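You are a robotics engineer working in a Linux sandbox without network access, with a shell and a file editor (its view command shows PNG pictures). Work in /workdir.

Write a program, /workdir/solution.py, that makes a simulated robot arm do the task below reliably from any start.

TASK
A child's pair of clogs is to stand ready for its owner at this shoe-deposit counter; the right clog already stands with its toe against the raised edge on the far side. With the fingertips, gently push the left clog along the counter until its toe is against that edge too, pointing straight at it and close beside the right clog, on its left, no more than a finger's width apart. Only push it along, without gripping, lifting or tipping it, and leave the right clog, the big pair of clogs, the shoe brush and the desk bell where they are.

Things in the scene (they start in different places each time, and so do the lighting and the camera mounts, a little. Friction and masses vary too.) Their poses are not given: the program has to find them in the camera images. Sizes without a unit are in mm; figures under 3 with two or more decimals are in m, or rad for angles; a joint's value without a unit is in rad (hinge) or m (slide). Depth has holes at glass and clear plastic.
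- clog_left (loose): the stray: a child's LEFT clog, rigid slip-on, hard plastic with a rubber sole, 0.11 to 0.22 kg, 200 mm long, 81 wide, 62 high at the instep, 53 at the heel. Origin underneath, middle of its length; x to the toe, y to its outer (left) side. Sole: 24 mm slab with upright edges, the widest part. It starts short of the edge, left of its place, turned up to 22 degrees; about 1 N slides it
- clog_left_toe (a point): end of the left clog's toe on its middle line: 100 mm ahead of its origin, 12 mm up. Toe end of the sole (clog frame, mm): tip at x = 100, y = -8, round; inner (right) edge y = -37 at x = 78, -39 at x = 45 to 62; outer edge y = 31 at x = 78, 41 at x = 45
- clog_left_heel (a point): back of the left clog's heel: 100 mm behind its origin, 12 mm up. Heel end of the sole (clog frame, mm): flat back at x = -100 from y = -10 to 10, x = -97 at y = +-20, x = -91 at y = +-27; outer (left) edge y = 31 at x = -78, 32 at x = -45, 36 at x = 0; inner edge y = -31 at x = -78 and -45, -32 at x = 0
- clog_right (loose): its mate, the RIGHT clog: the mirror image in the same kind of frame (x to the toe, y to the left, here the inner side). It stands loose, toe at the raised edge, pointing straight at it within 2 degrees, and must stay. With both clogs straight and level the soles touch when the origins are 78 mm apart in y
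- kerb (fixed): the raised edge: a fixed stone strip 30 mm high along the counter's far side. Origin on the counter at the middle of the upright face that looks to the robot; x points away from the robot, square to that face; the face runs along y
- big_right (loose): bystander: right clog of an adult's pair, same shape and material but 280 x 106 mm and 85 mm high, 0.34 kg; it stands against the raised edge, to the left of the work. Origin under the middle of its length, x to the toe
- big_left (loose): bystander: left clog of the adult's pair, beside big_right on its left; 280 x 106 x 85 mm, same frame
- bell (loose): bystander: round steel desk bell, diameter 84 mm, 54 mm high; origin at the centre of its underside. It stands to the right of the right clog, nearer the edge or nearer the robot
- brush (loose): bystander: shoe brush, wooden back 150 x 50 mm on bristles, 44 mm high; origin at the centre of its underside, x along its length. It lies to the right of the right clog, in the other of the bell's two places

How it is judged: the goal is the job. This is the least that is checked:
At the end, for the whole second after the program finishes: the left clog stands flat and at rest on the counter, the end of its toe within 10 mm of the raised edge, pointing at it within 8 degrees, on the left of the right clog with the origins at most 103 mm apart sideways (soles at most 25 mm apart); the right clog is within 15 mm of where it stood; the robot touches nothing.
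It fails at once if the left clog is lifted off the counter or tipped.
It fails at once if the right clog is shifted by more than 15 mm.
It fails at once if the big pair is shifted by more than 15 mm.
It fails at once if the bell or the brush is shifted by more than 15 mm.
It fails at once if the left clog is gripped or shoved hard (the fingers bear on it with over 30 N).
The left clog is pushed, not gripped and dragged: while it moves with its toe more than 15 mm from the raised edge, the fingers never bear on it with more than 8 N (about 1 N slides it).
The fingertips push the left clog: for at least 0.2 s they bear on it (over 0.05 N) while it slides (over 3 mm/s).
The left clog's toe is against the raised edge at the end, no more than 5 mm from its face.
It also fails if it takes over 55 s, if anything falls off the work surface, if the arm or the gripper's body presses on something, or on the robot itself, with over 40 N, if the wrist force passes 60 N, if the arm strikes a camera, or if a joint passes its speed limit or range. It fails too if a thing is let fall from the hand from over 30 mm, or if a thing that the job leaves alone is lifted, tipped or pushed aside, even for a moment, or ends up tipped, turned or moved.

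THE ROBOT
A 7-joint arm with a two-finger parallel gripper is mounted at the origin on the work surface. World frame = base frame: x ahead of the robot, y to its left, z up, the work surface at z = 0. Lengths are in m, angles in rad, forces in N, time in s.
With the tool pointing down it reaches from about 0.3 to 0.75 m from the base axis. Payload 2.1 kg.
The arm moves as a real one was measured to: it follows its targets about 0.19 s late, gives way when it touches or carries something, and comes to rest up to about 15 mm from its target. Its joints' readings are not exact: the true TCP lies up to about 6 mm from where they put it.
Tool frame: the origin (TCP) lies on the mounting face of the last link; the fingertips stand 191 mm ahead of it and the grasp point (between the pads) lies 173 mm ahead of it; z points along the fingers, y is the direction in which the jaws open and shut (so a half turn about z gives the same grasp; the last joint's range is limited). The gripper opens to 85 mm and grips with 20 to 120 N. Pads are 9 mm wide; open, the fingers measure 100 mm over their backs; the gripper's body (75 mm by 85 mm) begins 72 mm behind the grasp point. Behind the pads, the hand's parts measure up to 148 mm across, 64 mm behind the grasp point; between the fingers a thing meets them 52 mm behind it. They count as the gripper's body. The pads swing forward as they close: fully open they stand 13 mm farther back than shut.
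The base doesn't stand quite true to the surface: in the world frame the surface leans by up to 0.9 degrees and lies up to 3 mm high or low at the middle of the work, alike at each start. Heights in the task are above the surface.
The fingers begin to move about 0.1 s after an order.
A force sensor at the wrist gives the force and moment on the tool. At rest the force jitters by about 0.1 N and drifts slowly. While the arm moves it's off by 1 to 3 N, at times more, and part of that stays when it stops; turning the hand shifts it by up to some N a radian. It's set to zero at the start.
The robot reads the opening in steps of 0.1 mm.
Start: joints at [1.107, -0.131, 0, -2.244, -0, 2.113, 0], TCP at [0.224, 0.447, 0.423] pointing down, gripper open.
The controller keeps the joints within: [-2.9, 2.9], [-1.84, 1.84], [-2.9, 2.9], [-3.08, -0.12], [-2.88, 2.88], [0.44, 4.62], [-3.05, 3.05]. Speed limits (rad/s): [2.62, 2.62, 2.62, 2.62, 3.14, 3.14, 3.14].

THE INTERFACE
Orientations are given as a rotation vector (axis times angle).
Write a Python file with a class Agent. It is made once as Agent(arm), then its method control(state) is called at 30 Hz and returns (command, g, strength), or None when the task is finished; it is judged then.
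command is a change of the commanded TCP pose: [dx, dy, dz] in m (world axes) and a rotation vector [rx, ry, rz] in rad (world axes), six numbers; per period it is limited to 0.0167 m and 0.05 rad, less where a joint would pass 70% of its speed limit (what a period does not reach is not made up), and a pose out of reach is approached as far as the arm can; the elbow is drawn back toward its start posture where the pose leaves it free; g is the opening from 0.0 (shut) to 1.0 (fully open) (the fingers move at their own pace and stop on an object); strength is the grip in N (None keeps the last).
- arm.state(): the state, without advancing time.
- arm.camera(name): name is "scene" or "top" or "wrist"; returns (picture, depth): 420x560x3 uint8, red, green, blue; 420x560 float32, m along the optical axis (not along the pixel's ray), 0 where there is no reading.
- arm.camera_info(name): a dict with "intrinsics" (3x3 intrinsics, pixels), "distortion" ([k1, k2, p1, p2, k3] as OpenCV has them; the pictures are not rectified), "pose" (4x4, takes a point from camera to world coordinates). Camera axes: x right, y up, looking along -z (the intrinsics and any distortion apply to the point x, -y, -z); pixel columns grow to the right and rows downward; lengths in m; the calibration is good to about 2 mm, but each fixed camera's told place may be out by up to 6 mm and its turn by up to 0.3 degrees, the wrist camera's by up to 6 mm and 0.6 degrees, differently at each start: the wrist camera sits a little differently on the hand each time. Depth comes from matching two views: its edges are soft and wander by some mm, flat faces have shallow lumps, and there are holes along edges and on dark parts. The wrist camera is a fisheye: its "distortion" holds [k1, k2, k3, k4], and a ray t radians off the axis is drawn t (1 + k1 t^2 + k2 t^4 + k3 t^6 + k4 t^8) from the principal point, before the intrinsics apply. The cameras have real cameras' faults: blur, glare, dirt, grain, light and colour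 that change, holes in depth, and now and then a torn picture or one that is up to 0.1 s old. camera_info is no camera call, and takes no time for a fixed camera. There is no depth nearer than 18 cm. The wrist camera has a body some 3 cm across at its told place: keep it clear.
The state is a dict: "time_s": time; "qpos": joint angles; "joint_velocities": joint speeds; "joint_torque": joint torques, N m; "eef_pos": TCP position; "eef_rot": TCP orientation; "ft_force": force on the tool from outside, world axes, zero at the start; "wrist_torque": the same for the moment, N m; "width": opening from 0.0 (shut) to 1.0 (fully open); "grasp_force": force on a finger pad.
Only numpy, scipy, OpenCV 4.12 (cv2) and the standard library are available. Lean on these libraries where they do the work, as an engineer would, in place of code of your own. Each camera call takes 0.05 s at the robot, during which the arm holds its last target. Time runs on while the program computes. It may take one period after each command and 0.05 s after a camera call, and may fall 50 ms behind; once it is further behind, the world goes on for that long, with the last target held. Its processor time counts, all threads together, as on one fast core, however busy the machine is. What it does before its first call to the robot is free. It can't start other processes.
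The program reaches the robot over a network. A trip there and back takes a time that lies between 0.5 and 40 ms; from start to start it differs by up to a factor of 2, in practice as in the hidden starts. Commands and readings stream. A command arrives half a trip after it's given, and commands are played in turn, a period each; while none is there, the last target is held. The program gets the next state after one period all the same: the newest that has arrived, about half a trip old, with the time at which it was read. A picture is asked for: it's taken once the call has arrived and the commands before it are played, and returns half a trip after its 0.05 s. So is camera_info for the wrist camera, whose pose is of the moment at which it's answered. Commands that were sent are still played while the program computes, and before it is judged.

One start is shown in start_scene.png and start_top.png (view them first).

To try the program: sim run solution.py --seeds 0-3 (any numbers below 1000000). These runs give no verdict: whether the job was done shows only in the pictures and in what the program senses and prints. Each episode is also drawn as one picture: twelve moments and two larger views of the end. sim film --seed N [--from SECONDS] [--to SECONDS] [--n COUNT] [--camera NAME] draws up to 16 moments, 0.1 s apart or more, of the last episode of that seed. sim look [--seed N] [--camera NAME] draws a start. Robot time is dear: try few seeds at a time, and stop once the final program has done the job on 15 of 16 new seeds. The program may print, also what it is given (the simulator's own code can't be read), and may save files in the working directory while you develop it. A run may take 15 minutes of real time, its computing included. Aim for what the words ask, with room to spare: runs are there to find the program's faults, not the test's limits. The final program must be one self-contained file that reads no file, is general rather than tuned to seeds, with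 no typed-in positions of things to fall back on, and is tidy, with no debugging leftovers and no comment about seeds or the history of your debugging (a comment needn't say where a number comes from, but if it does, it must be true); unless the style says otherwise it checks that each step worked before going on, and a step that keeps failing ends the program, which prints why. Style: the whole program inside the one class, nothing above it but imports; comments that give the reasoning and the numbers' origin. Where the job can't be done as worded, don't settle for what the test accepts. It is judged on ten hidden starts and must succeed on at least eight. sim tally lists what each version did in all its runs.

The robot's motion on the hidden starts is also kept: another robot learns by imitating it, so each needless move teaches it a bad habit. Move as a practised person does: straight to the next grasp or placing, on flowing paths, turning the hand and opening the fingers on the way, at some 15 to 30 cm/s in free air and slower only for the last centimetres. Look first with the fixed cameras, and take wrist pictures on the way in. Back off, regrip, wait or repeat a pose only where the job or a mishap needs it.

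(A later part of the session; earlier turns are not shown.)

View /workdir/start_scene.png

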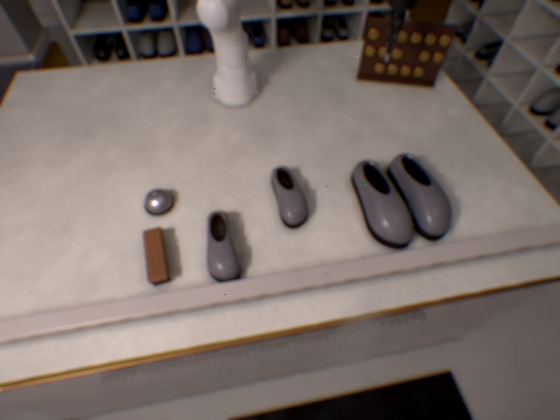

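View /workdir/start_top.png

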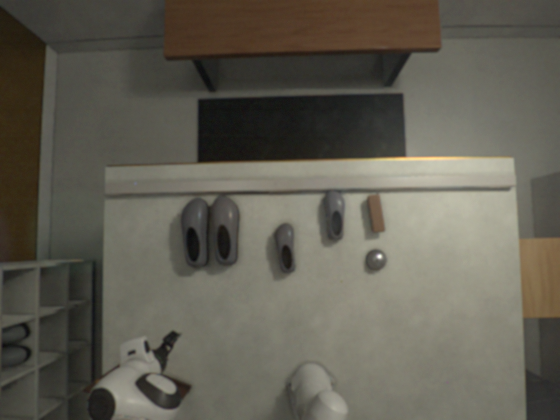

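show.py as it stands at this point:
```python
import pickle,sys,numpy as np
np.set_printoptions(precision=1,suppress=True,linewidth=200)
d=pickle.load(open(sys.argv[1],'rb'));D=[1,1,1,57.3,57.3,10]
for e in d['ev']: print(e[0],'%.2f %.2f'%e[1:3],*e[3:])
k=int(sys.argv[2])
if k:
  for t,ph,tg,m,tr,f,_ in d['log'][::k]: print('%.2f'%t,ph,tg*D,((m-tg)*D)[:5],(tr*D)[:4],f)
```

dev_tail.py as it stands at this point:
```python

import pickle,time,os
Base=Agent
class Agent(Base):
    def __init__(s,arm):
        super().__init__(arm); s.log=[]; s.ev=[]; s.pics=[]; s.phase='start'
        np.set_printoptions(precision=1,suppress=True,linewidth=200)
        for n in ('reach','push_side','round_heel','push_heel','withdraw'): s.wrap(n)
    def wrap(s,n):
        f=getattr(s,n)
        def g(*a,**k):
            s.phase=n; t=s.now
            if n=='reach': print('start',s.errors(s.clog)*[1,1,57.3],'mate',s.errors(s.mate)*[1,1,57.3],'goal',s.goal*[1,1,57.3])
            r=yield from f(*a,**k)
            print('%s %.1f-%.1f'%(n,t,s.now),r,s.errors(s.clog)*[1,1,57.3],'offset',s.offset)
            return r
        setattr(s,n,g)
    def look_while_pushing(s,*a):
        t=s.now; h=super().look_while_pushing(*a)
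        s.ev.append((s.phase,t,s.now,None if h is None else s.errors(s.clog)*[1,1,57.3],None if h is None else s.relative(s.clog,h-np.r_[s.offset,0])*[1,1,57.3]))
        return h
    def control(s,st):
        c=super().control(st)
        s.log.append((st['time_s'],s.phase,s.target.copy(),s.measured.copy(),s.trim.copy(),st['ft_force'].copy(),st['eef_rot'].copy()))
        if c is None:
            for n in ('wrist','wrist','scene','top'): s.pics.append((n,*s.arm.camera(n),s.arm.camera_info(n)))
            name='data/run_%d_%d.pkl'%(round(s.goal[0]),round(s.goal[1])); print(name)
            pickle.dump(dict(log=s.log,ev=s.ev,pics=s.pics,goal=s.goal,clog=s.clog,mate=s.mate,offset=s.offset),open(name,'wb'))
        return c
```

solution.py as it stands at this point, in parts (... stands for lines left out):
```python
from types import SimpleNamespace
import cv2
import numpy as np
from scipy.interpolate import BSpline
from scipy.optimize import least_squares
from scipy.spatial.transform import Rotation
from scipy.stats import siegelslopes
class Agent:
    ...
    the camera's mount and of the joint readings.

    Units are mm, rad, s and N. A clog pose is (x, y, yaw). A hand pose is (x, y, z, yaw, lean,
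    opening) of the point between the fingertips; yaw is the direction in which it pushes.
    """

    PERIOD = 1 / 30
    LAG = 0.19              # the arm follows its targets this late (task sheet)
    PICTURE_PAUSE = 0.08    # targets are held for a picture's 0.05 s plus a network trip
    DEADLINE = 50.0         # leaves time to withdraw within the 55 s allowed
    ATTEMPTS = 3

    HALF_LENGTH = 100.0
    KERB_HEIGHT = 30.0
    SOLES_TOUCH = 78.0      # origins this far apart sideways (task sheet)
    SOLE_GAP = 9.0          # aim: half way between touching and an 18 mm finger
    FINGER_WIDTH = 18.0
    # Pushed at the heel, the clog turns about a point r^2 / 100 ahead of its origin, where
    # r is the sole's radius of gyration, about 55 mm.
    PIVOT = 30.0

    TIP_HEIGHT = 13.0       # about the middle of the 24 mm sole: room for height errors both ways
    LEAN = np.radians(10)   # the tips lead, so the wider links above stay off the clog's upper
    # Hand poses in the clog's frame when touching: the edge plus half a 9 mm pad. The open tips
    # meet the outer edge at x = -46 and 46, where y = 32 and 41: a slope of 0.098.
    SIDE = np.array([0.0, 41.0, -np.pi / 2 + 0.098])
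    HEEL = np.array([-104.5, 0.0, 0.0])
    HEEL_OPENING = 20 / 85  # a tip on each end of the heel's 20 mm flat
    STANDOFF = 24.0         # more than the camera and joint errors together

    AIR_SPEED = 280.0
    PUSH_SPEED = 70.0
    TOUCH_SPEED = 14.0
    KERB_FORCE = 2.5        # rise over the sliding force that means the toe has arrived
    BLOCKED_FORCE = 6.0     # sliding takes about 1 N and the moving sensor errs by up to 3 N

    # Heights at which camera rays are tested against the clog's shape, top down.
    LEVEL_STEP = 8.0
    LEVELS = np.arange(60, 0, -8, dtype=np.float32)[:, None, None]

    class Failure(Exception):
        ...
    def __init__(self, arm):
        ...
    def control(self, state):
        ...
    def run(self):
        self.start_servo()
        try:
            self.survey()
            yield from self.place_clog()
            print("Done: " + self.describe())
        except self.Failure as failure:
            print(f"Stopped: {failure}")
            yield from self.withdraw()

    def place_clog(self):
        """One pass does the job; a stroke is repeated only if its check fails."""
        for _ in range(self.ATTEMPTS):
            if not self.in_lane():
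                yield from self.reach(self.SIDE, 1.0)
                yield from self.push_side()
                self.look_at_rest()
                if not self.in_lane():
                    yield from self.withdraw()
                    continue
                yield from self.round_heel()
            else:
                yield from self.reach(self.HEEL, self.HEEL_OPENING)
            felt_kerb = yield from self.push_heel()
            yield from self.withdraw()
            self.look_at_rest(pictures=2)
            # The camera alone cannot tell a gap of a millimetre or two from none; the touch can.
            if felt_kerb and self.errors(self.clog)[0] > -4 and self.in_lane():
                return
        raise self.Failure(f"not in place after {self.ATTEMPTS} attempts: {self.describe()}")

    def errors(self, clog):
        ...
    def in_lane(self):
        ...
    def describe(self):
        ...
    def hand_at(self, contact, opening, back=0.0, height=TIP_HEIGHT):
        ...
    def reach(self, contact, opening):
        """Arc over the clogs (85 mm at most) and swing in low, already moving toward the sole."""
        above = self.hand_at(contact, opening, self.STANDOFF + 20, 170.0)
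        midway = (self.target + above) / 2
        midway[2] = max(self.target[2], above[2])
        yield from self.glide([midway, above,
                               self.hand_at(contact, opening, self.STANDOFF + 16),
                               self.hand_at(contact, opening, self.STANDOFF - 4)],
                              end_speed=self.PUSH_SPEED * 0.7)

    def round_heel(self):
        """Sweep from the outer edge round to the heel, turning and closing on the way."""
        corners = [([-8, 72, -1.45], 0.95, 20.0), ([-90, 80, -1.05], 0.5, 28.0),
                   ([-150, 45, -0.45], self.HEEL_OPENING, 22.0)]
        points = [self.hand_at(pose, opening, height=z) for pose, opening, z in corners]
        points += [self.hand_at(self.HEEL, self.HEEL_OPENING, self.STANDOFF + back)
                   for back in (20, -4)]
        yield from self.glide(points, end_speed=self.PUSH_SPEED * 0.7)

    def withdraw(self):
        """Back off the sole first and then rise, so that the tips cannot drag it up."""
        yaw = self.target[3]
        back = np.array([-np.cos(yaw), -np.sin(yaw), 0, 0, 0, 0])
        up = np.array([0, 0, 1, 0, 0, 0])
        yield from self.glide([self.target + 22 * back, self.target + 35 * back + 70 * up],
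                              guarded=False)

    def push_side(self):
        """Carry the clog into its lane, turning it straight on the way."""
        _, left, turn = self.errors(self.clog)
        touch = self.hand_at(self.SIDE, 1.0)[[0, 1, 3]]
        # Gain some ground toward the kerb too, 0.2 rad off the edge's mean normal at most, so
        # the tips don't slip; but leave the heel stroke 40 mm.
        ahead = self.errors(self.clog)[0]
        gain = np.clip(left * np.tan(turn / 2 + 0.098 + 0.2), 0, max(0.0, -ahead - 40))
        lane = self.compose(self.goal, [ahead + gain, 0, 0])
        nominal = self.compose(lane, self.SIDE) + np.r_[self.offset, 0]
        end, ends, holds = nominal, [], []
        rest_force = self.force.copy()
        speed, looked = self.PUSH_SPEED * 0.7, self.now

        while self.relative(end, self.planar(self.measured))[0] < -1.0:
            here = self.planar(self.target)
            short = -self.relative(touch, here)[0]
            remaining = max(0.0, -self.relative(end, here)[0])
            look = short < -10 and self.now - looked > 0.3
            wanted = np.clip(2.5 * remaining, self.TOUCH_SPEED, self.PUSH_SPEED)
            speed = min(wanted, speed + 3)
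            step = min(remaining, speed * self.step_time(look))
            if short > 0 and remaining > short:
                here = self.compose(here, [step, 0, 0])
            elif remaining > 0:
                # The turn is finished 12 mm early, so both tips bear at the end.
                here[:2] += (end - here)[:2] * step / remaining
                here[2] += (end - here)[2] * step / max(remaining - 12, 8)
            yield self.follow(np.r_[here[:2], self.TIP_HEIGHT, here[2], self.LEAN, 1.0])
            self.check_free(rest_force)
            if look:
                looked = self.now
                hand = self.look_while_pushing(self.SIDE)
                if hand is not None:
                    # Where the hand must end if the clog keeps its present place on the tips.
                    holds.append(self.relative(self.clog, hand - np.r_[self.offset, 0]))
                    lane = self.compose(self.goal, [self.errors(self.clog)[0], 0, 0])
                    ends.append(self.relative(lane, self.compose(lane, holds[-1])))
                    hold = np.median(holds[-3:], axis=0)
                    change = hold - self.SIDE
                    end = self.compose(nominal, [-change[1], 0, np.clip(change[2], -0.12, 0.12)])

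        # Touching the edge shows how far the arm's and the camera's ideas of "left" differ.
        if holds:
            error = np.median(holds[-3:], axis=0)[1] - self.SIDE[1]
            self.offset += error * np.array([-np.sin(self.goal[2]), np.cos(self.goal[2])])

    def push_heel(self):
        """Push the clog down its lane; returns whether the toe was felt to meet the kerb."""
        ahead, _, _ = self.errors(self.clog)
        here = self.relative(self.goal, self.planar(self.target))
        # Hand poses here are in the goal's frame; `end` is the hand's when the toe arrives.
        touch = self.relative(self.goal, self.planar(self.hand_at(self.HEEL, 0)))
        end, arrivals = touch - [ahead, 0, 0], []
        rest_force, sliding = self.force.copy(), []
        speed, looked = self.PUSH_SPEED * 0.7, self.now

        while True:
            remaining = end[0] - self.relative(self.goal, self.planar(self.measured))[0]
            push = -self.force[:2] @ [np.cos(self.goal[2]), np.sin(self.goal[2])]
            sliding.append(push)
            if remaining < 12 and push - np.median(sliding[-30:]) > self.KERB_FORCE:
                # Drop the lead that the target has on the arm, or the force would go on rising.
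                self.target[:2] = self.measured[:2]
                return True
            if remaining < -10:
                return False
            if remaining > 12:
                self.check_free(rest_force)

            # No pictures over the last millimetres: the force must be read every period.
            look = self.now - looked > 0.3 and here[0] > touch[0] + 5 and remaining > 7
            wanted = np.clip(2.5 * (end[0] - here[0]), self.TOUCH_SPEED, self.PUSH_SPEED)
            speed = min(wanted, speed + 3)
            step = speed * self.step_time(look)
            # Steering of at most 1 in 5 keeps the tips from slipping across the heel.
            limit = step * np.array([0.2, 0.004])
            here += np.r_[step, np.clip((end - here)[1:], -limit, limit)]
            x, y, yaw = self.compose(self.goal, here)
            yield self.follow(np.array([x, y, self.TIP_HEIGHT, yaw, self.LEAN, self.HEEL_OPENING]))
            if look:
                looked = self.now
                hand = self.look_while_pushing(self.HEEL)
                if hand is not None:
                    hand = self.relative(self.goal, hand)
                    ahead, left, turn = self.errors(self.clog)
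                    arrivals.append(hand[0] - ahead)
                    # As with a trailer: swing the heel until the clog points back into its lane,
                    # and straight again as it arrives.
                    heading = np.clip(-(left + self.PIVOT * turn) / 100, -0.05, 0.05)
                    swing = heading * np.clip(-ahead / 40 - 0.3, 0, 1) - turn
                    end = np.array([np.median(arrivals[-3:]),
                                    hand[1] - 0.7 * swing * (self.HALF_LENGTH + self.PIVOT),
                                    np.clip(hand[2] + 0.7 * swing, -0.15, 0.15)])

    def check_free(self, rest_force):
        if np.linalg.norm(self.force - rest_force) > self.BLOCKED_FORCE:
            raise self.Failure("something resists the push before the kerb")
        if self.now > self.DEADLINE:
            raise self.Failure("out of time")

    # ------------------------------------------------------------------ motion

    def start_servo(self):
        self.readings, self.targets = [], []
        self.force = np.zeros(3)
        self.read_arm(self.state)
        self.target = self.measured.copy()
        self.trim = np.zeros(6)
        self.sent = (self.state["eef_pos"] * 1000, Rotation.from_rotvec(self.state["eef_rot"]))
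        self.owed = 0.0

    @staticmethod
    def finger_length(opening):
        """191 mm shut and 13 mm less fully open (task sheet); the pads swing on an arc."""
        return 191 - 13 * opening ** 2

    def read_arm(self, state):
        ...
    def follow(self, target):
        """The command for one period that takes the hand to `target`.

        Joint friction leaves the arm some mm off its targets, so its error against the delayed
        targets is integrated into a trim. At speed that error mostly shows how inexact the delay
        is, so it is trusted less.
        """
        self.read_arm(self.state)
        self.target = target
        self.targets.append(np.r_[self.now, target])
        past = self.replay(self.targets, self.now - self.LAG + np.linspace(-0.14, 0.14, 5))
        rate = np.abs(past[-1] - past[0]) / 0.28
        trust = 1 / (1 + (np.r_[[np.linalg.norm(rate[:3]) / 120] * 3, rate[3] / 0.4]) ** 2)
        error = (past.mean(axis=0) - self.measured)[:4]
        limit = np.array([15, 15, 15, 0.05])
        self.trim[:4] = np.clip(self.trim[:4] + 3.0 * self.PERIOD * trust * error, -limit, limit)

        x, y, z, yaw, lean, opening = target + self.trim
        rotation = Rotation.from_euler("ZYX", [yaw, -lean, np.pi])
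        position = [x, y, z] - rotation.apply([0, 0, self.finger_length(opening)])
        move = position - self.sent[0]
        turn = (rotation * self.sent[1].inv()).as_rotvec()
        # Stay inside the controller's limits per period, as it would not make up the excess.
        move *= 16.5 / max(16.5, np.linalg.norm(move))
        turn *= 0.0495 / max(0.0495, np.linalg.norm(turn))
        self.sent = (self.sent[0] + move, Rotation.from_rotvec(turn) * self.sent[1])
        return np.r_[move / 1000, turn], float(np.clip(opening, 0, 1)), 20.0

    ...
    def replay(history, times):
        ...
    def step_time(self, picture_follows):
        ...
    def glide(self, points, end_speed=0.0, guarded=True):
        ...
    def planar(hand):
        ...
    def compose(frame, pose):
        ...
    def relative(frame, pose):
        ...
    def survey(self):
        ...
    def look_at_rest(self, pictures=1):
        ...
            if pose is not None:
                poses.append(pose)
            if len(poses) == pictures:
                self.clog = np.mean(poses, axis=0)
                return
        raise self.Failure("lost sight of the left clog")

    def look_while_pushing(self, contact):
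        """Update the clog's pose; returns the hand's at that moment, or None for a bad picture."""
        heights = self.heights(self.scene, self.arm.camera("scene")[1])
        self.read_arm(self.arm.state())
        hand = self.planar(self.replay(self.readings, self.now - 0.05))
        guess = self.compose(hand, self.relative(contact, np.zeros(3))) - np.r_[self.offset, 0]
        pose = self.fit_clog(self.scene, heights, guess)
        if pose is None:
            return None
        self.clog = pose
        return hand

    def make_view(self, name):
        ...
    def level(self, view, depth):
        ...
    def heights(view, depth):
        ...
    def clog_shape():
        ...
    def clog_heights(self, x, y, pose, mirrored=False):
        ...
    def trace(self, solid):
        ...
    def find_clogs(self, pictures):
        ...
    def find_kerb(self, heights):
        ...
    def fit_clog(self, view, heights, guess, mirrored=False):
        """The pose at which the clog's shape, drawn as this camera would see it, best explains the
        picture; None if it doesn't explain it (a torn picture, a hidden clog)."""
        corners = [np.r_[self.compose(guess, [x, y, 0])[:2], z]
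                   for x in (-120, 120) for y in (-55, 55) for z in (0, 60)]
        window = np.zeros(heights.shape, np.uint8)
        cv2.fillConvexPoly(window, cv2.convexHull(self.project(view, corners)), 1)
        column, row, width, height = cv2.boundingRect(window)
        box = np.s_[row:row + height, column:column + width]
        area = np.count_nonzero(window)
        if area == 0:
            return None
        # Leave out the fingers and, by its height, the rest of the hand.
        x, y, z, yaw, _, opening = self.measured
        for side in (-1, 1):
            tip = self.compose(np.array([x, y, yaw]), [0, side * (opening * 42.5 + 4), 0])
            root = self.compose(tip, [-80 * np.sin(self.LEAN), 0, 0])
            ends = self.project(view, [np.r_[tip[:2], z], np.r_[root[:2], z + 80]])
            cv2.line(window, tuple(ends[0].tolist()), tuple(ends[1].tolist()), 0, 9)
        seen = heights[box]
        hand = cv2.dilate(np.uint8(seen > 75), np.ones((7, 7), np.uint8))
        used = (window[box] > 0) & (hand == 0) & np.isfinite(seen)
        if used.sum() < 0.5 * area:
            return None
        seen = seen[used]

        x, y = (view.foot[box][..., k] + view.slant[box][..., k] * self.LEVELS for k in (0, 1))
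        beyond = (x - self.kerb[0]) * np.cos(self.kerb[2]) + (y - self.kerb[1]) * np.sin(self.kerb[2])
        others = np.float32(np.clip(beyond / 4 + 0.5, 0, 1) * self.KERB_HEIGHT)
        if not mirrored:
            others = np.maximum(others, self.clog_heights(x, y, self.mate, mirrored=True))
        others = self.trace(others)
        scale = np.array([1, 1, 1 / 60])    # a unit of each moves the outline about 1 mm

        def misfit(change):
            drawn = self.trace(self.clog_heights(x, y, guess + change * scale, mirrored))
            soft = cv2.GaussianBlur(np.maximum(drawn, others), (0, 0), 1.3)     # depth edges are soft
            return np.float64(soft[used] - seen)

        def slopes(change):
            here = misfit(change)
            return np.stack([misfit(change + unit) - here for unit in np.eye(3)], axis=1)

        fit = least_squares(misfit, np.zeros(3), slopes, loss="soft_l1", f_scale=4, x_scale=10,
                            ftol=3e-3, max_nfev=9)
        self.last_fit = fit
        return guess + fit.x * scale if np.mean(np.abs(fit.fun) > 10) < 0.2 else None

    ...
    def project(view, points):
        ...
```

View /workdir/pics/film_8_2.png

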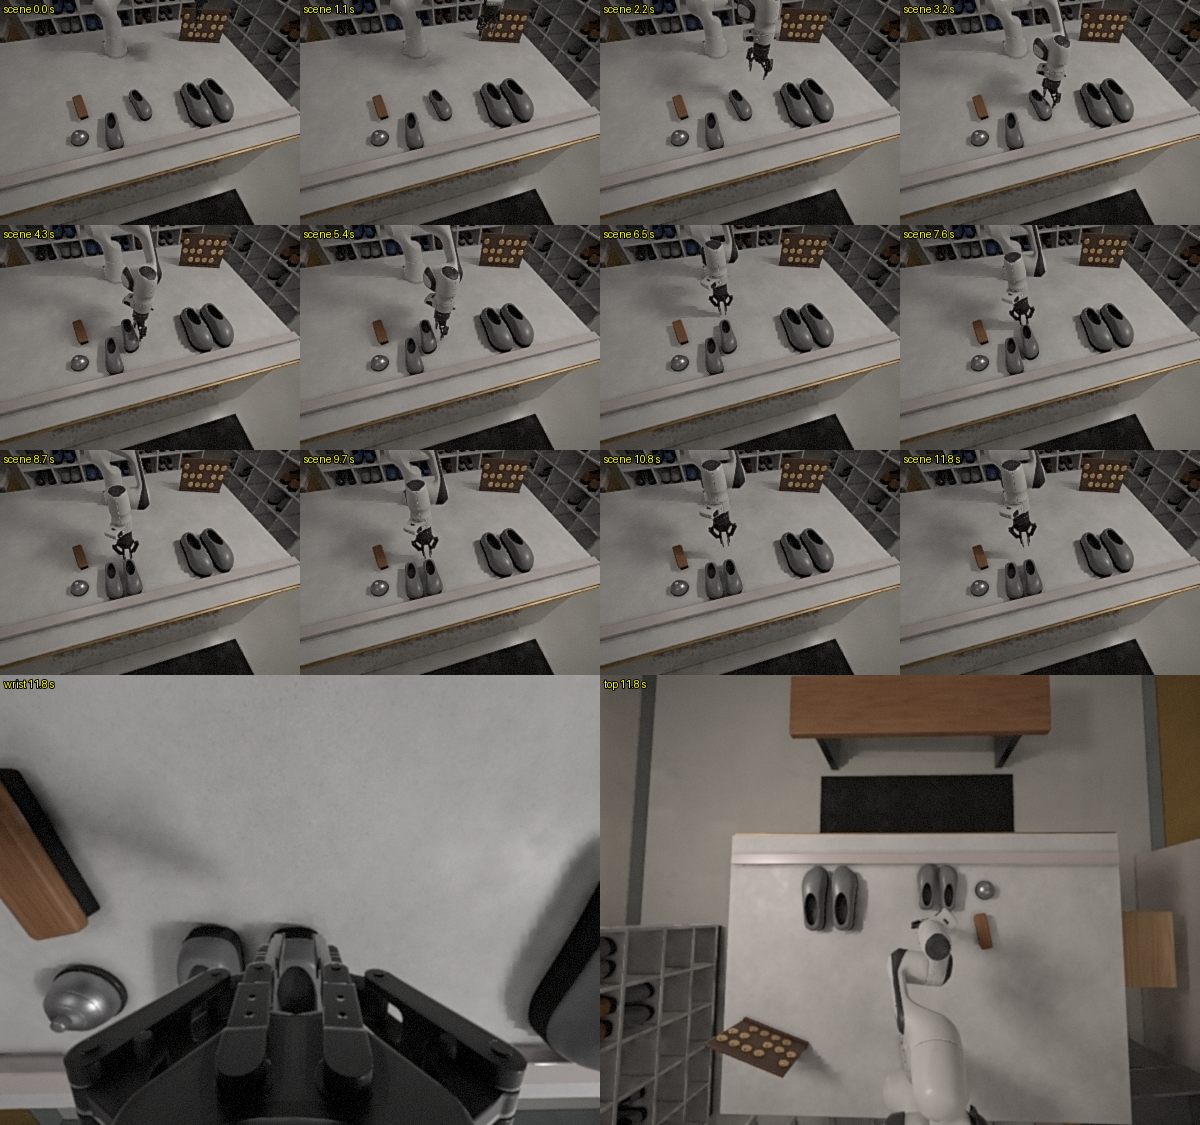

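```bash
cd /workdir; cat > lag.py <<'E'
import pickle,numpy as np
from scipy.optimize import least_squares
from scipy.spatial.transform import Rotation as R
log,_=pickle.load(open('data/probe0.pkl','rb'))
t=np.array([l[0]['time_s'] for l in log]);m=np.array([np.r_[l[0]['eef_pos']*1e3,R.from_rotvec(l[0]['eef_rot']).as_euler('ZYX')[0]*300] for l in log]);c=np.array([np.r_[l[1]*1e3,R.from_rotvec(l[2]).as_euler('ZYX')[0]*300] for l in log])
k=t<23
for ax in range(4):
    def r(p):
        P=np.array([np.interp(t-p[0]+d*p[1],t,c[:,ax]) for d in np.linspace(-1,1,9)]);v=np.gradient(m[:,ax],t)
        return (P.mean(0)-m[:,ax]-p[2]*np.tanh(v/10))[k]
    o=least_squares(r,[.2,.1,3]);print(ax,o.x,o.fun.std())
E
python3 lag.py; sim film --seed 2 --from 3.0 --to 9.3 --n 12 --camera wrist
```

```text
0 [0.2649256  0.22536998 3.3377419 ] 3.9997672974777854
1 [ 2.45666282e-01 -1.03570326e-03  1.28695812e+00] 2.670612332190231
2 [0.27920914 0.0845645  0.80834887] 2.3989985307115953
3 [0.2643145  0.22798901 3.60395237] 3.6039430450768797
picture: /workdir/pics/part_0_2.png
```

View /workdir/pics/part_0_2.png

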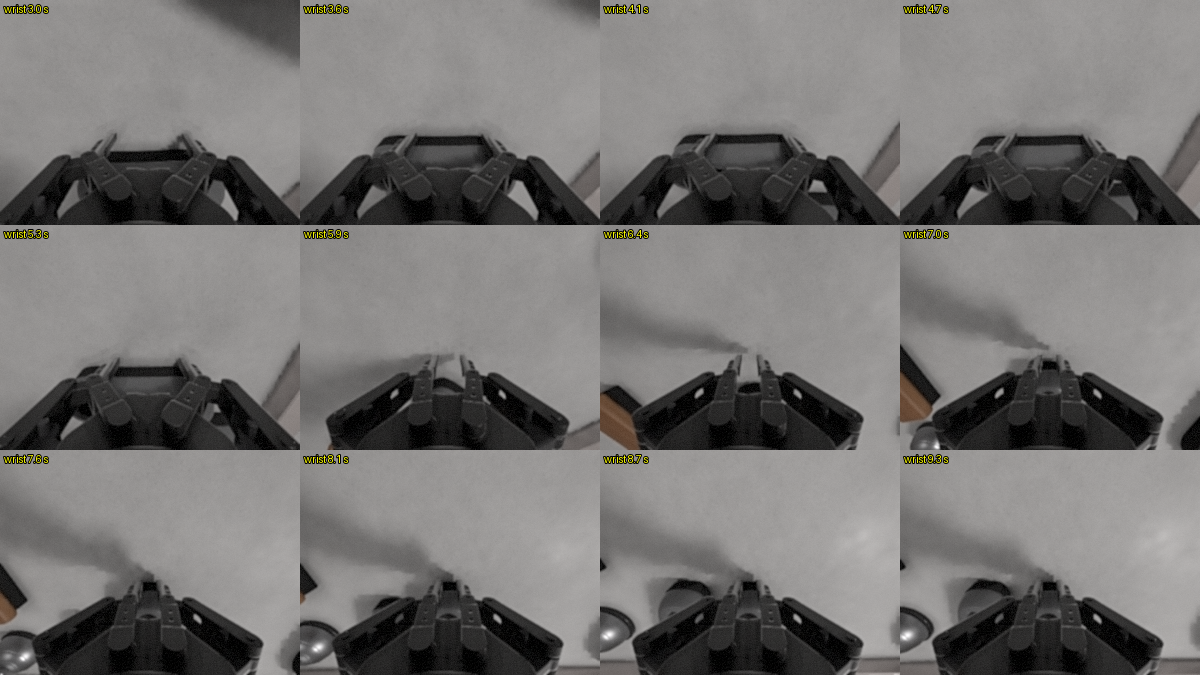

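```bash
cd /workdir; cat > ed.py <<'E'
s=open('solution.py').read()
def rep(a,b):
    global s
    assert s.count(a)==1,a
    s=s.replace(a,b)
def between(a,b,new):
    global s
    i=s.index(a);j=s.index(b,i);s=s[:i]+new+s[j:]
rep("    LAG = 0.19              # the arm follows its targets this late (task sheet)\n",
    "    LAG = 0.26              # from a command to the reading that shows it (measured)\n    FINGER_LAG = 0.1        # the same for the fingers (task sheet)\n")
rep("TIP_HEIGHT = 13.0 ","TIP_HEIGHT = 14.0 ")
rep('''            yield from self.withdraw()

    def place_clog''','''            if self.target[2] < self.CLEAR_HEIGHT:
                yield from self.withdraw()

    def place_clog''')
rep("    STANDOFF = 24.0 ","    CLEAR_HEIGHT = 80.0     # tips above the 62 mm clog\n    STANDOFF = 24.0 ")
rep('''        corners = [([-8, 72, -1.45], 0.95, 20.0), ([-90, 80, -1.05], 0.5, 28.0),
                   ([-150, 45, -0.45], self.HEEL_OPENING, 22.0)]''','''        # Control points in the clog's frame that keep the tips some 20 mm off its outline, and a
        # little higher while the closing pads swing down.
        corners = [([-8, 72, -1.45], 1.0, 22.0), ([-90, 80, -1.05], 0.55, 28.0),
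                   ([-150, 45, -0.45], self.HEEL_OPENING, 20.0)]''')
rep('''        yield from self.glide([self.target + 22 * back, self.target + 35 * back + 70 * up],
                              guarded=False)''','''        rise = (self.CLEAR_HEIGHT - self.target[2]) * up
        yield from self.glide([self.target + 28 * back, self.target + 35 * back + rise],
                              guarded=False)''')
between("    def push_side(self):","    # ------------------------------------------------------------------ motion",'''    def push_side(self):
        """Carry the clog into its lane, turning it straight on the way."""
        ahead, left, turn = self.errors(self.clog)
        touch = self.planar(self.hand_at(self.SIDE, 1.0))
        # Gain ground toward the kerb too, but only 0.2 rad off the edge's mean normal, so that the
        # tips don't slip, and leave the heel stroke 40 mm.
        gain = np.clip(left * np.tan(turn / 2 + 0.098 + 0.2), 0, max(0.0, -ahead - 40))
        lane = self.compose(self.goal, [ahead + gain, 0, 0])
        nominal = self.compose(lane, self.SIDE) + np.r_[self.offset, 0]
        end, holds = nominal, []
        hold = self.SIDE        # the hand's pose in the clog's frame, as the camera sees it
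        rest_force = self.force.copy()
        speed, looked = self.MEETING_SPEED, -np.inf

        while self.relative(end, self.planar(self.measured))[0] < -1.0:
            here = self.planar(self.target)
            remaining = max(0.0, -self.relative(end, here)[0])
            touching = self.relative(touch, self.planar(self.measured))[0] > 4
            look = touching and self.now - looked > self.LOOK_INTERVAL
            speed = self.pushing_speed(speed, remaining)
            step = min(remaining, speed * self.step_time(look))
            if remaining > 0:
                here[:2] += (end - here)[:2] * step / remaining
            # The turn is finished 12 mm early, so that both tips bear at the end.
            here[2] += (end - here)[2] * speed * self.PERIOD / max(remaining - 12, 6)
            yield self.follow(np.r_[here[:2], self.TIP_HEIGHT, here[2], self.LEAN, 1.0])
            self.check_time()
            if np.linalg.norm(self.force - rest_force) > self.BLOCKED_FORCE:
                self.relax()
                break
            if look:
                looked = self.now
                hand = self.look_while_pushing(hold)
                if hand is not None:
                    # A median, as a picture is now and then stale.
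                    holds.append(self.relative(self.clog, hand - np.r_[self.offset, 0]))
                    hold = np.median(holds[-3:], axis=0)
                    # The hand must end where the clog, held like this, is straight in its lane.
                    _, aside, twist = hold - self.SIDE
                    end = self.compose(nominal, [-aside, 0, np.clip(twist, -0.12, 0.12)])

        # Touching the edge has shown how far the arm's and the camera's ideas of "left" differ.
        aside = hold[1] - self.SIDE[1]
        self.offset += aside * np.array([-np.sin(self.goal[2]), np.cos(self.goal[2])])

    def push_heel(self):
        """Push the clog down its lane; returns whether it was felt to stop."""
        # Hand poses here are in the goal's frame; `end` is the hand's when the toe arrives.
        here = self.relative(self.goal, self.planar(self.target))
        touch = self.relative(self.goal, self.planar(self.hand_at(self.HEEL, 0)))
        end, arrivals = touch - [self.errors(self.clog)[0], 0, 0], []
        hold = self.HEEL
        backward = -np.array([np.cos(self.goal[2]), np.sin(self.goal[2]), 0])
        sliding = [self.force @ backward]
        speed, looked = self.MEETING_SPEED, -np.inf

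        while True:
            reached = self.relative(self.goal, self.planar(self.measured))[0]
            remaining = end[0] - reached
            # The sensor's zero wanders, so the force is compared with that of the last 0.7 s of
            # free sliding.
            resistance = self.force @ backward - np.median(sliding[-20:])
            if resistance > (self.KERB_FORCE if remaining < 8 else self.BLOCKED_FORCE):
                self.relax()
                return True
            if remaining < -12:
                return False
            if remaining > 5:
                sliding.append(self.force @ backward)
            self.check_time()

            # No pictures over the last millimetres: the force must be read every period.
            look = (self.now - looked > self.LOOK_INTERVAL and reached > touch[0] + 4
                    and remaining > 7)
            speed = self.pushing_speed(speed, end[0] - here[0])
            step = speed * self.step_time(look)
            # Steering by at most 1 in 5 keeps the tips from slipping across the heel.
            limit = step * np.array([0.2, 0.004])
            here += np.r_[step, np.clip((end - here)[1:], -limit, limit)]
            x, y, yaw = self.compose(self.goal, here)
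            yield self.follow(np.array([x, y, self.TIP_HEIGHT, yaw, self.LEAN, self.HEEL_OPENING]))
            if look:
                looked = self.now
                hand = self.look_while_pushing(hold)
                if hand is not None:
                    hold = self.relative(self.clog, hand - np.r_[self.offset, 0])
                    hand = self.relative(self.goal, hand)
                    ahead, left, turn = self.errors(self.clog)
                    arrivals.append(hand[0] - ahead)
                    # As with a trailer: swing the heel until the clog points back into its lane,
                    # and straight again as it arrives. Part of the swing is enough, as the arm's
                    # lag would make the whole overshoot.
                    heading = np.clip(-(left + self.PIVOT * turn) / 100, -0.05, 0.05)
                    swing = 0.6 * (heading * np.clip(-ahead / 40 - 0.3, 0, 1) - turn)
                    end = np.array([np.median(arrivals[-3:]),
                                    hand[1] - swing * (self.HALF_LENGTH + self.PIVOT),
                                    np.clip(hand[2] + swing, -0.15, 0.15)])

    def pushing_speed(self, speed, remaining):
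        """The next period's speed: up gently, and down to a touch over the last 30 mm."""
        return min(speed + 3, np.clip(2.3 * remaining, self.TOUCH_SPEED, self.PUSH_SPEED))

    def relax(self):
        """Drop the target's lead on the arm, or the force would go on rising."""
        self.target = np.r_[self.measured[:2], self.target[2:]]
        self.trim[:2] = 0

    def check_time(self):
        if self.now > self.DEADLINE:
            raise self.Failure("out of time")

''')
s=s.replace("self.PUSH_SPEED * 0.7","self.MEETING_SPEED")
rep("    TOUCH_SPEED = 14.0\n","    MEETING_SPEED = 50.0    # at which the tips meet the clog\n    TOUCH_SPEED = 14.0      # at which the clog arrives\n    LOOK_INTERVAL = 0.3\n")
rep('''        trust = 1 / (1 + (np.r_[[np.linalg.norm(rate[:3]) / 120] * 3, rate[3] / 0.4]) ** 2)''',
'''        trust = 1 / (1 + np.r_[[np.linalg.norm(rate[:3]) / 90] * 3, rate[3] / 0.3] ** 2)''')
rep('''        return np.r_[move / 1000, turn], float(np.clip(opening, 0, 1)), 20.0''',
'''        # The fingers are quicker than the arm. Hold them back, or the tips would dip as they close.
        opening = self.replay(self.targets, self.now - self.LAG + self.FINGER_LAG)[5]
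        return np.r_[move / 1000, turn], float(np.clip(opening, 0, 1)), 20.0''')
rep("        self.last_fit = fit\n","")
rep("def look_while_pushing(self, contact):","def look_while_pushing(self, hold):")
rep("self.relative(contact, np.zeros(3))","self.relative(hold, np.zeros(3))")
rep("self.errors(self.clog)[0] > -4 and","self.errors(self.clog)[0] > -5 and")
open('solution.py','w').write(s)
E
python3 ed.py
python3 - <<'E'
s=open('/workdir/dev_tail.py').read()
s=s.replace("            name='data","""            L=[l for l in s.log if l[1] in('push_side','round_heel','push_heel')]
            z=np.array([l[3][2] for l in L]);print('tip z min %.1f'%z.min(),'push z',*[np.percentile([l[3][2] for l in L if l[1]==p][10:] or [0],[0,100]) for p in('push_side','push_heel')])
            h=s.heights(s.scene,s.pics[2][2]);m=s.fit_clog(s.scene,h,s.mate,True);print('mate moved',None if m is None else (m-s.mate)*[1,1,57.3],'bad pics',sum(e[3] is None for e in s.ev))
            name='data""")
open('/workdir/dev_tail.py','w').write(s)
E
cat solution.py dev_tail.py > dev.py; sim run dev.py --seeds 3-5; for f in $(ls -t data/run*|head -3); do echo $f; python3 show.py $f 0; done;  python3 show.py $(ls -t data/run*|head -1) 3 | tail -85
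```

```text
seed 3: ran (12.87 s, 0.06 s of it while the program computed)
  peaks (forces smoothed over 0.04 s; joint_speed as a share of its limit): {'wrist_N': 4.76, 'joint_speed': 0.66}
  printed:
    start [-123.5   96.8    8.8] mate [ -3.6 -87.    0.1] goal [ 639.9 -133.2   -0. ]
    reach 0.0-2.9 None [-123.5   96.8    8.8] offset [ 0.  -1.2]
    push_side 2.9-5.5 None [-89.4   2.8  -1.4] offset [ 0.  -0.9]
    round_heel 5.5-7.3 None [-89.3   0.2  -1.5] offset [ 0.  -0.9]
    push_heel 7.3-10.1 True [-13.2   3.3   1.5] offset [ 0.  -0.9]
    withdraw 10.1-10.9 None [-13.2   3.3   1.5] offset [ 0.  -0.9]
    Done: toe 1.9 mm from the kerb, soles 11.6 mm apart, turned -0.1 degrees
    tip z min 11.9 push z [13.2 18. ] [13.  21.5]
    mate moved [-0.3 -0.2  0.4] bad pics 0
    data/run_640_-133.pkl
seed 4: ran (12.65 s, 0.15 s of it while the program computed)
  peaks (forces smoothed over 0.04 s; joint_speed as a share of its limit): {'wrist_N': 4.93, 'joint_speed': 0.62}
  printed:
    start [-128.   104.8   26.9] mate [ -6.8 -87.    1. ] goal [660.1 -25.9  -0. ]
    reach 0.1-2.8 None [-128.   104.8   26.9] offset [2.8 1.2]
    push_side 2.8-5.5 None [-75.7   3.9  -0.3] offset [ 2.8 -1.4]
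    round_heel 5.5-7.3 None [-73.4  -0.4   0.2] offset [ 2.8 -1.4]
    push_heel 7.3-9.8 True [-5.3 -4.2  2.8] offset [ 2.8 -1.4]
    withdraw 9.8-10.7 None [-5.3 -4.2  2.8] offset [ 2.8 -1.4]
    Done: toe 1.5 mm from the kerb, soles 7.3 mm apart, turned 0.8 degrees
    tip z min 11.4 push z [12.9 17.7] [12.8 23. ]
    mate moved [0.8 0.2 0.5] bad pics 0
    data/run_660_-26.pkl
seed 5: ran (12.72 s, 0.2 s of it while the program computed)
  peaks (forces smoothed over 0.04 s; joint_speed as a share of its limit): {'wrist_N': 4.83, 'joint_speed': 0.66}
  printed:
    start [-128.8   60.5   17.3] mate [ -5.1 -87.    0.6] goal [ 663.9 -144.1    0.3]
    reach 0.1-3.2 None [-128.8   60.5   17.3] offset [-2.5  1.9]
    push_side 3.2-5.2 None [-104.8    4.3    0.1] offset [-2.5  2.3]
    round_heel 5.2-7.0 None [-103.8    0.5    0.4] offset [-2.5  2.3]
    push_heel 7.0-9.9 True [-7.9  1.5  1. ] offset [-2.5  2.3]
    withdraw 9.9-10.8 None [-7.9  1.5  1. ] offset [-2.5  2.3]
    Done: toe 2.2 mm from the kerb, soles 11.3 mm apart, turned 0.0 degrees
    tip z min 10.5 push z [13.4 17.3] [13.  21.2]
    mate moved [ 1.4  0.  -1.2] bad pics 0
    data/run_664_-144.pkl
seed 3 drawn, picture: /workdir/pics/film_11_3.png
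seed 4 drawn, picture: /workdir/pics/film_11_4.png
seed 5 drawn, picture: /workdir/pics/film_11_5.png
3 run
data/run_640_-133.pkl
push_side 3.58 3.70 [-117.6   84.8    4.7] [  0.9  42.5 -83.2]
push_side 3.93 4.06 [-110.7   60.6    3.9] [  3.8  41.4 -83.4]
push_side 4.29 4.41 [-101.    37.9    2.5] [  3.1  41.4 -83.4]
push_side 4.64 4.76 [-92.   17.1  -0.9] [  1.   41.5 -81.7]
push_side 4.99 5.12 [-89.4   7.2  -1.4] [  1.8  41.2 -81.9]
push_side 5.35 5.47 [-89.4   2.8  -1.4] [  2.3  41.  -81.7]
push_heel 7.98 8.11 [-82.1  -1.5   0.6] [-99.8   7.1  -2.5]
push_heel 8.34 8.46 [-57.4  -1.2   2.7] [-100.9    9.    -4.1]
push_heel 8.69 8.82 [-33.3   1.8   1.2] [-99.1   8.2  -3.6]
push_heel 9.05 9.17 [-13.2   3.3   1.5] [-99.9   9.3  -5. ]
data/run_660_-26.pkl
push_side 3.38 3.50 [-123.    96.4   18.9] [  1.3  38.1 -82.3]
push_side 3.73 3.87 [-112.1   74.1   14.5] [  4.8  36.8 -82.5]
push_side 4.10 4.22 [-99.7  49.6  11.6] [  5.8  38.5 -83.9]
push_side 4.46 4.58 [-85.8  26.9   6.1] [  3.6  38.3 -83.4]
push_side 4.82 4.95 [-78.6  10.4   1.8] [  6.   38.2 -83.5]
push_side 5.18 5.31 [-75.7   3.9  -0.3] [  6.9  38.6 -82.7]
push_heel 8.00 8.13 [-66.4  -3.7  -0.3] [-97.5   3.3   0.7]
push_heel 8.33 8.46 [-44.3  -4.8  -1.8] [-97.5   1.    3.3]
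push_heel 8.69 8.82 [-19.7  -1.9   2.1] [-98.7   2.1   1.6]
push_heel 9.05 9.18 [-5.3 -4.2  2.8] [-99.1   2.4   1.4]
data/run_664_-144.pkl
push_side 3.80 3.92 [-124.9   48.3    9.7] [  3.9  41.8 -83.5]
push_side 4.16 4.28 [-114.7   26.7    5.2] [  4.3  41.6 -84.1]
push_side 4.52 4.64 [-106.8   10.9    1.4] [  3.1  41.5 -83.9]
push_side 4.88 5.01 [-104.8    4.3    0.1] [  3.6  40.8 -83.6]
push_heel 7.67 7.80 [-93.9  -3.5   0.2] [-100.9    4.4   -0.5]
push_heel 8.03 8.16 [-68.4  -2.8   0.5] [-101.5    3.7    0.4]
push_heel 8.39 8.52 [-44.5   0.2   0.1] [-100.2    0.3    1.5]
push_heel 8.75 8.88 [-21.5   0.9   0. ] [-99.3   0.3   1.6]
push_heel 9.08 9.22 [-7.9  1.5  1. ] [-100.5    2.     0.6]
1.62 reach [409.4 175.6 204.2 -30.3   6.7  10. ] [-39.1  53.1  18.5  20.   -2.5] [ 0.  -2.   1.2 -0.4] [-0.1 -1.8  0.7]
1.72 reach [424.2 154.1 194.3 -37.8   7.2  10. ] [-40.6  51.7  24.   19.7  -2.4] [ 0.  -1.9  1.1 -0.4] [ 1.3 -2.4  1.5]
1.82 reach [438.5 133.3 182.2 -45.    7.8  10. ] [-41.5  50.   30.6  19.2  -2.2] [ 0.1 -1.7  1.  -0.4] [ 0.1 -2.5 -0.1]
1.92 reach [452.  113.6 167.6 -51.8   8.2  10. ] [-41.7  47.8  37.3  18.5  -2. ] [ 0.2 -1.5  0.9 -0.4] [ 0.7 -3.5 -1. ]
2.02 reach [464.4  95.5 150.2 -58.    8.7  10. ] [-41.9  44.7  43.5  17.4  -1.9] [ 0.4 -1.4  0.7 -0.4] [-0.8 -1.3  1. ]
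2.12 reach [475.2  79.6 129.9 -63.3   9.1  10. ] [-41.3  40.5  50.   15.8  -1.8] [ 0.6 -1.2  0.6 -0.4] [-1.6 -3.1  0.9]
2.22 reach [484.1  66.3 107.4 -67.7   9.4  10. ] [-38.8  35.4  56.7  13.7  -1.6] [ 0.9 -1.1  0.5 -0.4] [-0.5 -2.6  0.8]
2.32 reach [490.6  56.2  85.6 -70.9   9.7  10. ] [-34.2  29.2  60.6  11.1  -1.4] [ 1.3 -0.9  0.3 -0.4] [ 0.5 -3.5 -0.2]
2.42 reach [495.2  48.6  65.7 -73.    9.8  10. ] [-28.9  22.9  60.    8.3  -1.2] [ 1.6 -0.8  0.2 -0.4] [-1.2 -3.6  2.2]
2.52 reach [498.4  42.6  48.3 -74.3   9.9  10. ] [-24.   17.7  55.2   5.8  -1. ] [ 2.  -0.7  0.  -0.4] [-1.5 -3.1  0.3]
2.62 reach [500.8  37.4  33.7 -75.1  10.   10. ] [-20.3  14.4  47.6   3.8  -0.9] [ 2.5 -0.6 -0.1 -0.4] [-1.2 -2.7 -1.6]
2.72 reach [502.5  32.3  22.4 -75.5  10.   10. ] [-17.6  13.1  38.5   2.3  -0.7] [ 3.  -0.5 -0.2 -0.4] [-0.1 -2.6 -1. ]
2.82 reach [504.2  26.6  15.3 -75.6  10.   10. ] [-15.9  14.   28.2   1.2  -0.6] [ 3.7 -0.5 -0.2 -0.5] [-0.7 -2.5 -0.9]
2.92 reach [505.3  22.4  14.  -75.6  10.   10. ] [-14.1  13.7  15.7   0.5  -0.5] [ 4.7 -0.5 -0.1 -0.5] [-1.5 -2.3 -1.4]
3.02 push_side [507.6  17.   14.  -76.1  10.   10. ] [-13.7  14.2   5.8   0.6  -0.4] [ 5.9 -0.7  0.  -0.5] [-1.1 -2.8 -1.2]
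3.12 push_side [510.2  10.7  14.  -76.6  10.   10. ] [-13.6  15.2   0.5   0.6  -0.4] [ 7.5 -0.9  0.4 -0.4] [-1.8 -2.7 -0.8]
3.22 push_side [513.1   3.9  14.  -77.2  10.   10. ] [-12.8  17.1  -0.4   0.6  -0.3] [ 9.  -1.1  0.6 -0.2] [-1.3 -3.4 -0.3]
3.32 push_side [516.   -2.8  14.  -77.7  10.   10. ] [-10.6  18.8   1.1   0.5  -0.2] [ 9.9 -1.5  0.5 -0. ] [-1.  -3.2 -0.1]
3.42 push_side [518.9  -9.6  14.  -78.3  10.   10. ] [-8.2 19.4  3.   0.5 -0.1] [10.2 -1.9  0.1  0.2] [-1.5 -2.4  0.1]
3.52 push_side [521.7 -16.3  14.  -78.9  10.   10. ] [-6.5 19.   4.   0.7  0. ] [10.2 -2.2 -0.6  0.5] [-1.7 -0.6 -0.2]
3.62 push_side [526.9 -28.4  14.  -79.4  10.   10. ] [-8.1 23.8  3.9  0.9  0.1] [ 9.9 -2.4 -1.3  0.6] [-1.6 -2.4 -0.3]
3.80 push_side [529.8 -35.1  14.  -79.9  10.   10. ] [-5.3 16.9  3.   1.   0.3] [ 9.6 -2.5 -1.8  0.7] [-0.9 -1.9 -0. ]
3.90 push_side [532.7 -41.8  14.  -80.4  10.   10. ] [-5.6 17.   2.5  1.3  0.4] [ 9.4 -2.7 -2.2  0.6] [-1.3 -2.1  0.3]
4.09 push_side [537.9 -53.9  14.  -80.9  10.   10. ] [-5.3 16.1  1.6  1.2  0.5] [ 9.2 -2.9 -2.6  0.5] [-1.8 -2.2  0.7]
4.19 push_side [540.8 -60.6  14.  -81.5  10.   10. ] [-5.3 16.   1.2  1.4  0.5] [ 9.  -3.  -2.8  0.4] [-1.2 -2.  -0.1]
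4.29 push_side [544.7 -69.7  14.  -82.1  10.   10. ] [-6.4 19.   0.9  1.6  0.5] [ 8.7 -3.2 -3.   0.3] [-1.1 -2.1  0.5]
4.47 push_side [547.5 -76.4  14.  -82.7  10.   10. ] [-3.5 13.7  0.3  1.2  0.5] [ 8.4 -3.3 -3.1  0.3] [-1.5 -1.9  0.6]
4.58 push_side [549.  -79.9  14.  -83.1  10.   10. ] [-2.2 10.9 -0.   1.1  0.5] [ 8.  -3.4 -3.1  0.2] [-1.7 -2.   0.4]
4.67 push_side [551.  -84.6  14.  -83.2  10.   10. ] [-1.8 10.2 -0.4  0.7  0.5] [ 7.4 -3.4 -3.1  0.2] [-1.5 -2.3  0. ]
4.86 push_side [551.7 -86.4  14.  -83.3  10.   10. ] [ 0.2  4.7 -0.7  0.2  0.5] [ 6.8 -3.2 -2.9  0.2] [-1.4 -2.1 -0. ]
4.96 push_side [552.3 -87.8  14.  -83.3  10.   10. ] [ 0.5  3.8 -0.8  0.1  0.6] [ 6.1 -3.  -2.7  0.2] [-1.7 -2.2 -0.2]
5.15 push_side [553.3 -90.2  14.  -83.1  10.   10. ] [ 0.3  3.  -0.8 -0.2  0.6] [ 5.5 -2.9 -2.4  0.2] [-1.2 -2.2 -0.3]
5.25 push_side [553.9 -91.5  14.  -82.8  10.   10. ] [-0.1  3.1 -0.8 -0.5  0.6] [ 5.2 -2.9 -2.2  0.3] [-1.3 -2.1 -0.4]
5.35 push_side [554.5 -92.9  14.  -82.6  10.   10. ] [-0.6  3.3 -0.8 -0.6  0.6] [ 4.9 -3.  -2.   0.3] [-1.1 -2.  -0.4]
5.53 push_side [554.5 -93.1  14.  -82.4  10.   10. ] [-0.6  0.7 -0.6 -0.4  0.6] [ 4.9 -2.9 -1.8  0.3] [-1.2 -2.1 -0.7]
5.72 round_heel [553.1 -89.4  14.9 -82.6  10.   10. ] [ 0.7 -4.8 -1.4 -0.   0.7] [ 5.  -2.5 -1.6  0.3] [-1.1 -2.1 -0.2]
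5.82 round_heel [548.3 -81.   17.2 -82.6  10.    9.9] [  5.6 -13.4  -3.6  -0.    0.7] [ 5.1 -1.9 -1.4  0.4] [-0.8 -2.5 -0.1]
5.92 round_heel [536.8 -70.4  20.2 -80.8  10.    9.4] [ 17.2 -23.2  -6.7  -1.7   0.6] [ 5.  -1.1 -1.1  0.4] [-1.8 -2.8 -0.5]
6.02 round_heel [516.7 -62.1  23.  -75.9  10.    8.4] [ 37.5 -27.7  -9.9  -6.3   0.5] [ 4.4 -0.1 -0.7  0.4] [-1.1 -3.3 -0.4]
6.12 round_heel [492.  -58.9  24.7 -68.4  10.    7.1] [ 58.8 -22.6 -12.5 -12.9   0.3] [ 3.6  0.4 -0.2  0.4] [ 0.4 -3.8 -0.2]
6.22 round_heel [470.2 -59.9  25.2 -60.6  10.    5.9] [ 68.4 -11.  -13.2 -17.3   0.4] [2.9 0.6 0.3 0.4] [-1.  -2.1 -0.7]
6.32 round_heel [451.6 -63.5  24.8 -52.9  10.    4.9] [ 68.7   0.9 -11.5 -19.2   0.4] [2.3 0.6 0.7 0.4] [-0.9 -1.1 -1.1]
6.42 round_heel [436.2 -69.3  23.7 -45.2  10.    4.1] [ 61.6  10.   -8.8 -20.    0.2] [1.8 0.6 1.1 0.4] [ 0.  -1.2 -0.9]
6.52 round_heel [424.  -77.   22.3 -37.4  10.    3.5] [ 50.8  16.3  -5.6 -20.4  -0.1] [1.2 0.5 1.6 0.4] [-1.8 -2.1 -0.9]
6.62 round_heel [415.  -86.3  20.6 -29.8  10.    3. ] [ 38.9  19.9  -2.7 -20.5  -0.5] [0.7 0.5 2.  0.4] [-0.6 -1.4  0.7]
6.72 round_heel [409.4 -95.9  19.  -22.8  10.    2.7] [ 27.1  20.9  -0.6 -19.7  -0.7] [0.3 0.5 2.4 0.4] [-1.  -1.7 -0.2]
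6.82 round_heel [ 406.5 -105.    17.5  -16.8   10.     2.6] [ 16.3  20.6   0.6 -18.6  -0.8] [0.1 0.8 2.7 0.4] [-0.8 -2.8 -0.2]
6.92 round_heel [ 405.9 -113.3   16.3  -11.6   10.     2.4] [  7.5  20.5   1.3 -18.2  -1. ] [0.1 1.2 3.  0.4] [ 0.1 -2.9 -0. ]
7.02 round_heel [ 407.7 -120.5   15.3   -7.2   10.     2.4] [  0.7  20.9   2.  -17.8  -1.1] [0.2 1.3 3.2 0.5] [ 0.3 -3.   0.1]
7.12 round_heel [ 412.6 -126.5   14.5   -3.7   10.     2.4] [ -6.1  21.1   2.6 -16.6  -1.2] [0.3 1.1 3.3 0.7] [ 0.7 -1.8 -1.2]
7.22 round_heel [ 421.2 -130.    14.    -1.8   10.     2.4] [-15.4  19.2   3.2 -13.1  -1.1] [0.5 0.3 3.2 0.8] [ 0.1 -2.  -1.2]
7.32 round_heel [ 426.2 -130.5   14.    -1.6   10.     2.4] [-19.   13.7   4.7  -8.   -0.6] [ 1.1 -0.6  2.7  1. ] [-0.8 -2.2 -0.3]
7.42 push_heel [ 431.8 -131.1   14.    -1.6   10.     2.4] [-18.9   7.8   7.2  -4.6   0. ] [ 1.8 -1.4  1.7  1.3] [-0.3 -2.1 -0.5]
7.52 push_heel [ 438.3 -131.1   14.    -1.6   10.     2.4] [-18.    3.7   8.6  -2.9   0.5] [ 2.3 -1.9  0.1  1.8] [ 0.8 -2.  -0.9]
7.62 push_heel [ 445.3 -131.1   14.    -1.6   10.     2.4] [-18.    2.4   8.3  -2.    0.7] [ 2.7 -2.3 -1.6  2.4] [-0.  -1.8 -0.3]
7.72 push_heel [ 452.3 -131.1   14.    -1.6   10.     2.4] [-18.2   2.6   6.9  -1.4   0.8] [ 2.9 -2.8 -3.2  2.9] [ 0.1 -2.2 -0.1]
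7.82 push_heel [ 459.3 -131.1   14.    -1.6   10.     2.4] [-18.1   3.    5.1  -0.8   0.8] [ 2.9 -3.3 -4.3  2.9] [-0.1 -2.3  0.3]
7.92 push_heel [ 466.3 -131.1   14.    -1.6   10.     2.4] [-17.9   2.9   3.2  -0.4   0.8] [ 2.9 -3.9 -5.   2.9] [-0.1 -1.8  0.2]
8.02 push_heel [ 478.9 -130.1   14.    -1.9   10.     2.4] [-23.7   1.1   1.5  -0.1   0.8] [ 2.8 -4.4 -5.4  2.9] [-0.2 -2.1  0.5]
8.21 push_heel [ 485.9 -129.6   14.    -1.9   10.     2.4] [-17.4  -1.5  -0.2   0.2   0.8] [ 3.  -4.4 -5.4  2.9] [-0.5 -2.1 -0.3]
8.31 push_heel [ 492.9 -129.6   14.    -1.9   10.     2.4] [-18.4  -2.1  -0.7   0.4   0.8] [ 3.4 -4.1 -5.3  2.8] [-0.6 -2.1  0.7]
8.49 push_heel [ 505.5 -128.1   14.    -3.1   10.     2.4] [-18.1  -2.1  -0.7   1.8   0.8] [ 3.8 -3.9 -5.2  2.6] [-0.3 -2.2 -0.6]
8.59 push_heel [ 512.4 -127.1   14.    -3.1   10.     2.4] [-17.5  -1.5  -0.7   1.7   0.9] [ 4.  -3.9 -5.   2.4] [-0.  -1.6  0.4]
8.69 push_heel [ 520.3 -127.1   14.    -3.1   10.     2.4] [-18.3  -0.3  -0.6   1.    0.9] [ 4.2 -4.1 -4.9  2.2] [-0.3 -1.7  0.2]
8.88 push_heel [ 526.  -126.    14.    -3.6   10.     2.4] [-10.4   1.6  -0.6   0.8   0.9] [ 4.2 -4.5 -4.8  2. ] [ 0.3 -2.1 -0.3]
8.98 push_heel [ 529.  -125.4   14.    -3.6   10.     2.4] [-7.8  1.3 -0.7  0.5  0.9] [ 4.  -5.1 -4.7  1.9] [ 0.9 -2.3  0.1]
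9.08 push_heel [ 533.  -124.6   14.    -3.9   10.     2.4] [-7.4  0.4 -0.9  0.4  0.9] [ 3.7 -5.6 -4.5  1.9] [ 0. -1. -0.]
9.27 push_heel [ 534.4 -124.3   14.    -4.2   10.     2.4] [-3.   0.2 -0.9  0.5  0.9] [ 3.3 -6.  -4.2  1.9] [-0.5 -1.8  0.1]
9.37 push_heel [ 535.8 -124.    14.    -4.5   10.     2.4] [-2.4 -0.2 -1.   0.5  0.9] [ 2.8 -6.2 -3.9  2. ] [-0.6 -1.8 -0.1]
9.47 push_heel [ 537.2 -123.7   14.    -4.5   10.     2.4] [-2.3 -0.6 -1.   0.2  0.9] [ 2.5 -6.3 -3.7  2. ] [-0.4 -1.9  0.3]
9.57 push_heel [ 538.6 -123.5   14.    -4.5   10.     2.4] [-2.6 -0.8 -0.9 -0.   0.9] [ 2.2 -6.3 -3.4  2.1] [ 0.1 -2.1  0.3]
9.67 push_heel [ 540.  -123.2   14.    -4.5   10.     2.4] [-3.1 -0.8 -0.9 -0.1  0.8] [ 2.  -6.3 -3.1  2.2] [-0.1 -1.8 -0.1]
9.77 push_heel [ 541.4 -122.9   14.    -4.5   10.     2.4] [-4.  -1.  -1.  -0.1  0.8] [ 1.9 -6.2 -2.8  2.2] [-1.3 -2.1  1.1]
9.87 push_heel [ 542.8 -122.6   14.    -4.5   10.     2.4] [-5.4 -1.2 -0.9 -0.1  0.6] [ 2.3 -6.1 -2.6  2.2] [-1.5 -1.9  0.1]
9.97 push_heel [ 544.2 -122.3   14.    -4.5   10.     2.4] [-6.7 -1.3 -0.9 -0.1  0.5] [ 3.1 -5.9 -2.3  2.2] [-2.1 -2.2  0.5]
10.07 push_heel [ 545.6 -122.1   14.    -4.5   10.     2.4] [-8.1 -1.4 -0.9 -0.1  0.4] [ 4.3 -5.7 -2.   2.3] [-2.9 -1.7  0.7]
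10.17 withdraw [ 535.6 -123.3   14.1   -4.5   10.     2.4] [ 2.  -0.  -0.9 -0.1  0.2] [ 1.1  0.1 -1.8  2.3] [-3.8 -2.   1.2]
10.27 withdraw [ 527.9 -122.7   16.3   -4.5   10.     2.4] [ 9.6 -0.3 -3.1 -0.1 -0. ] [ 2.8  0.3 -1.6  2.3] [-3.1 -2.7  1.3]
10.37 withdraw [ 517.8 -121.9   25.7   -4.5   10.     2.4] [ 19.3  -0.2 -12.9  -0.1  -0.1] [ 3.7  0.3 -1.2  2.3] [-0.5 -2.  -0.5]
10.47 withdraw [ 510.3 -121.3   41.2   -4.5   10.     2.4] [ 25.5   0.9 -29.2   0.   -0.2] [ 3.5  0.  -0.7  2.3] [ 0.1 -1.8 -0.6]
10.57 withdraw [ 506.5 -121.    55.1   -4.5   10.     2.4] [ 25.5   1.7 -41.8   0.1  -0.3] [ 2.8 -0.3  0.2  2.3] [ 0.4 -1.8 -1.5]
10.67 withdraw [ 504.5 -120.8   66.1   -4.5   10.     2.4] [ 24.1   2.2 -44.8   0.1   0.1] [ 1.8 -0.6  1.1  2.3] [-0.1 -2.1 -1.7]
10.77 withdraw [ 503.3 -120.7   74.2   -4.5   10.     2.4] [ 21.7   3.2 -38.9   0.2   0.4] [ 0.6 -0.8  2.   2.2] [-0.2 -1.8 -1.4]
10.87 withdraw [ 502.8 -120.7   79.    -4.5   10.     2.4] [ 19.    3.8 -27.3   0.2   0.6] [-0.9 -1.2  2.9  2.2] [ 0.2 -2.  -0.4]
10.97 withdraw [ 502.7 -120.7   80.    -4.5   10.     2.4] [ 17.1   4.  -18.1   0.2   0.7] [-2.3 -1.6  3.2  2.2] [ 0.3 -1.8  0.4]
```

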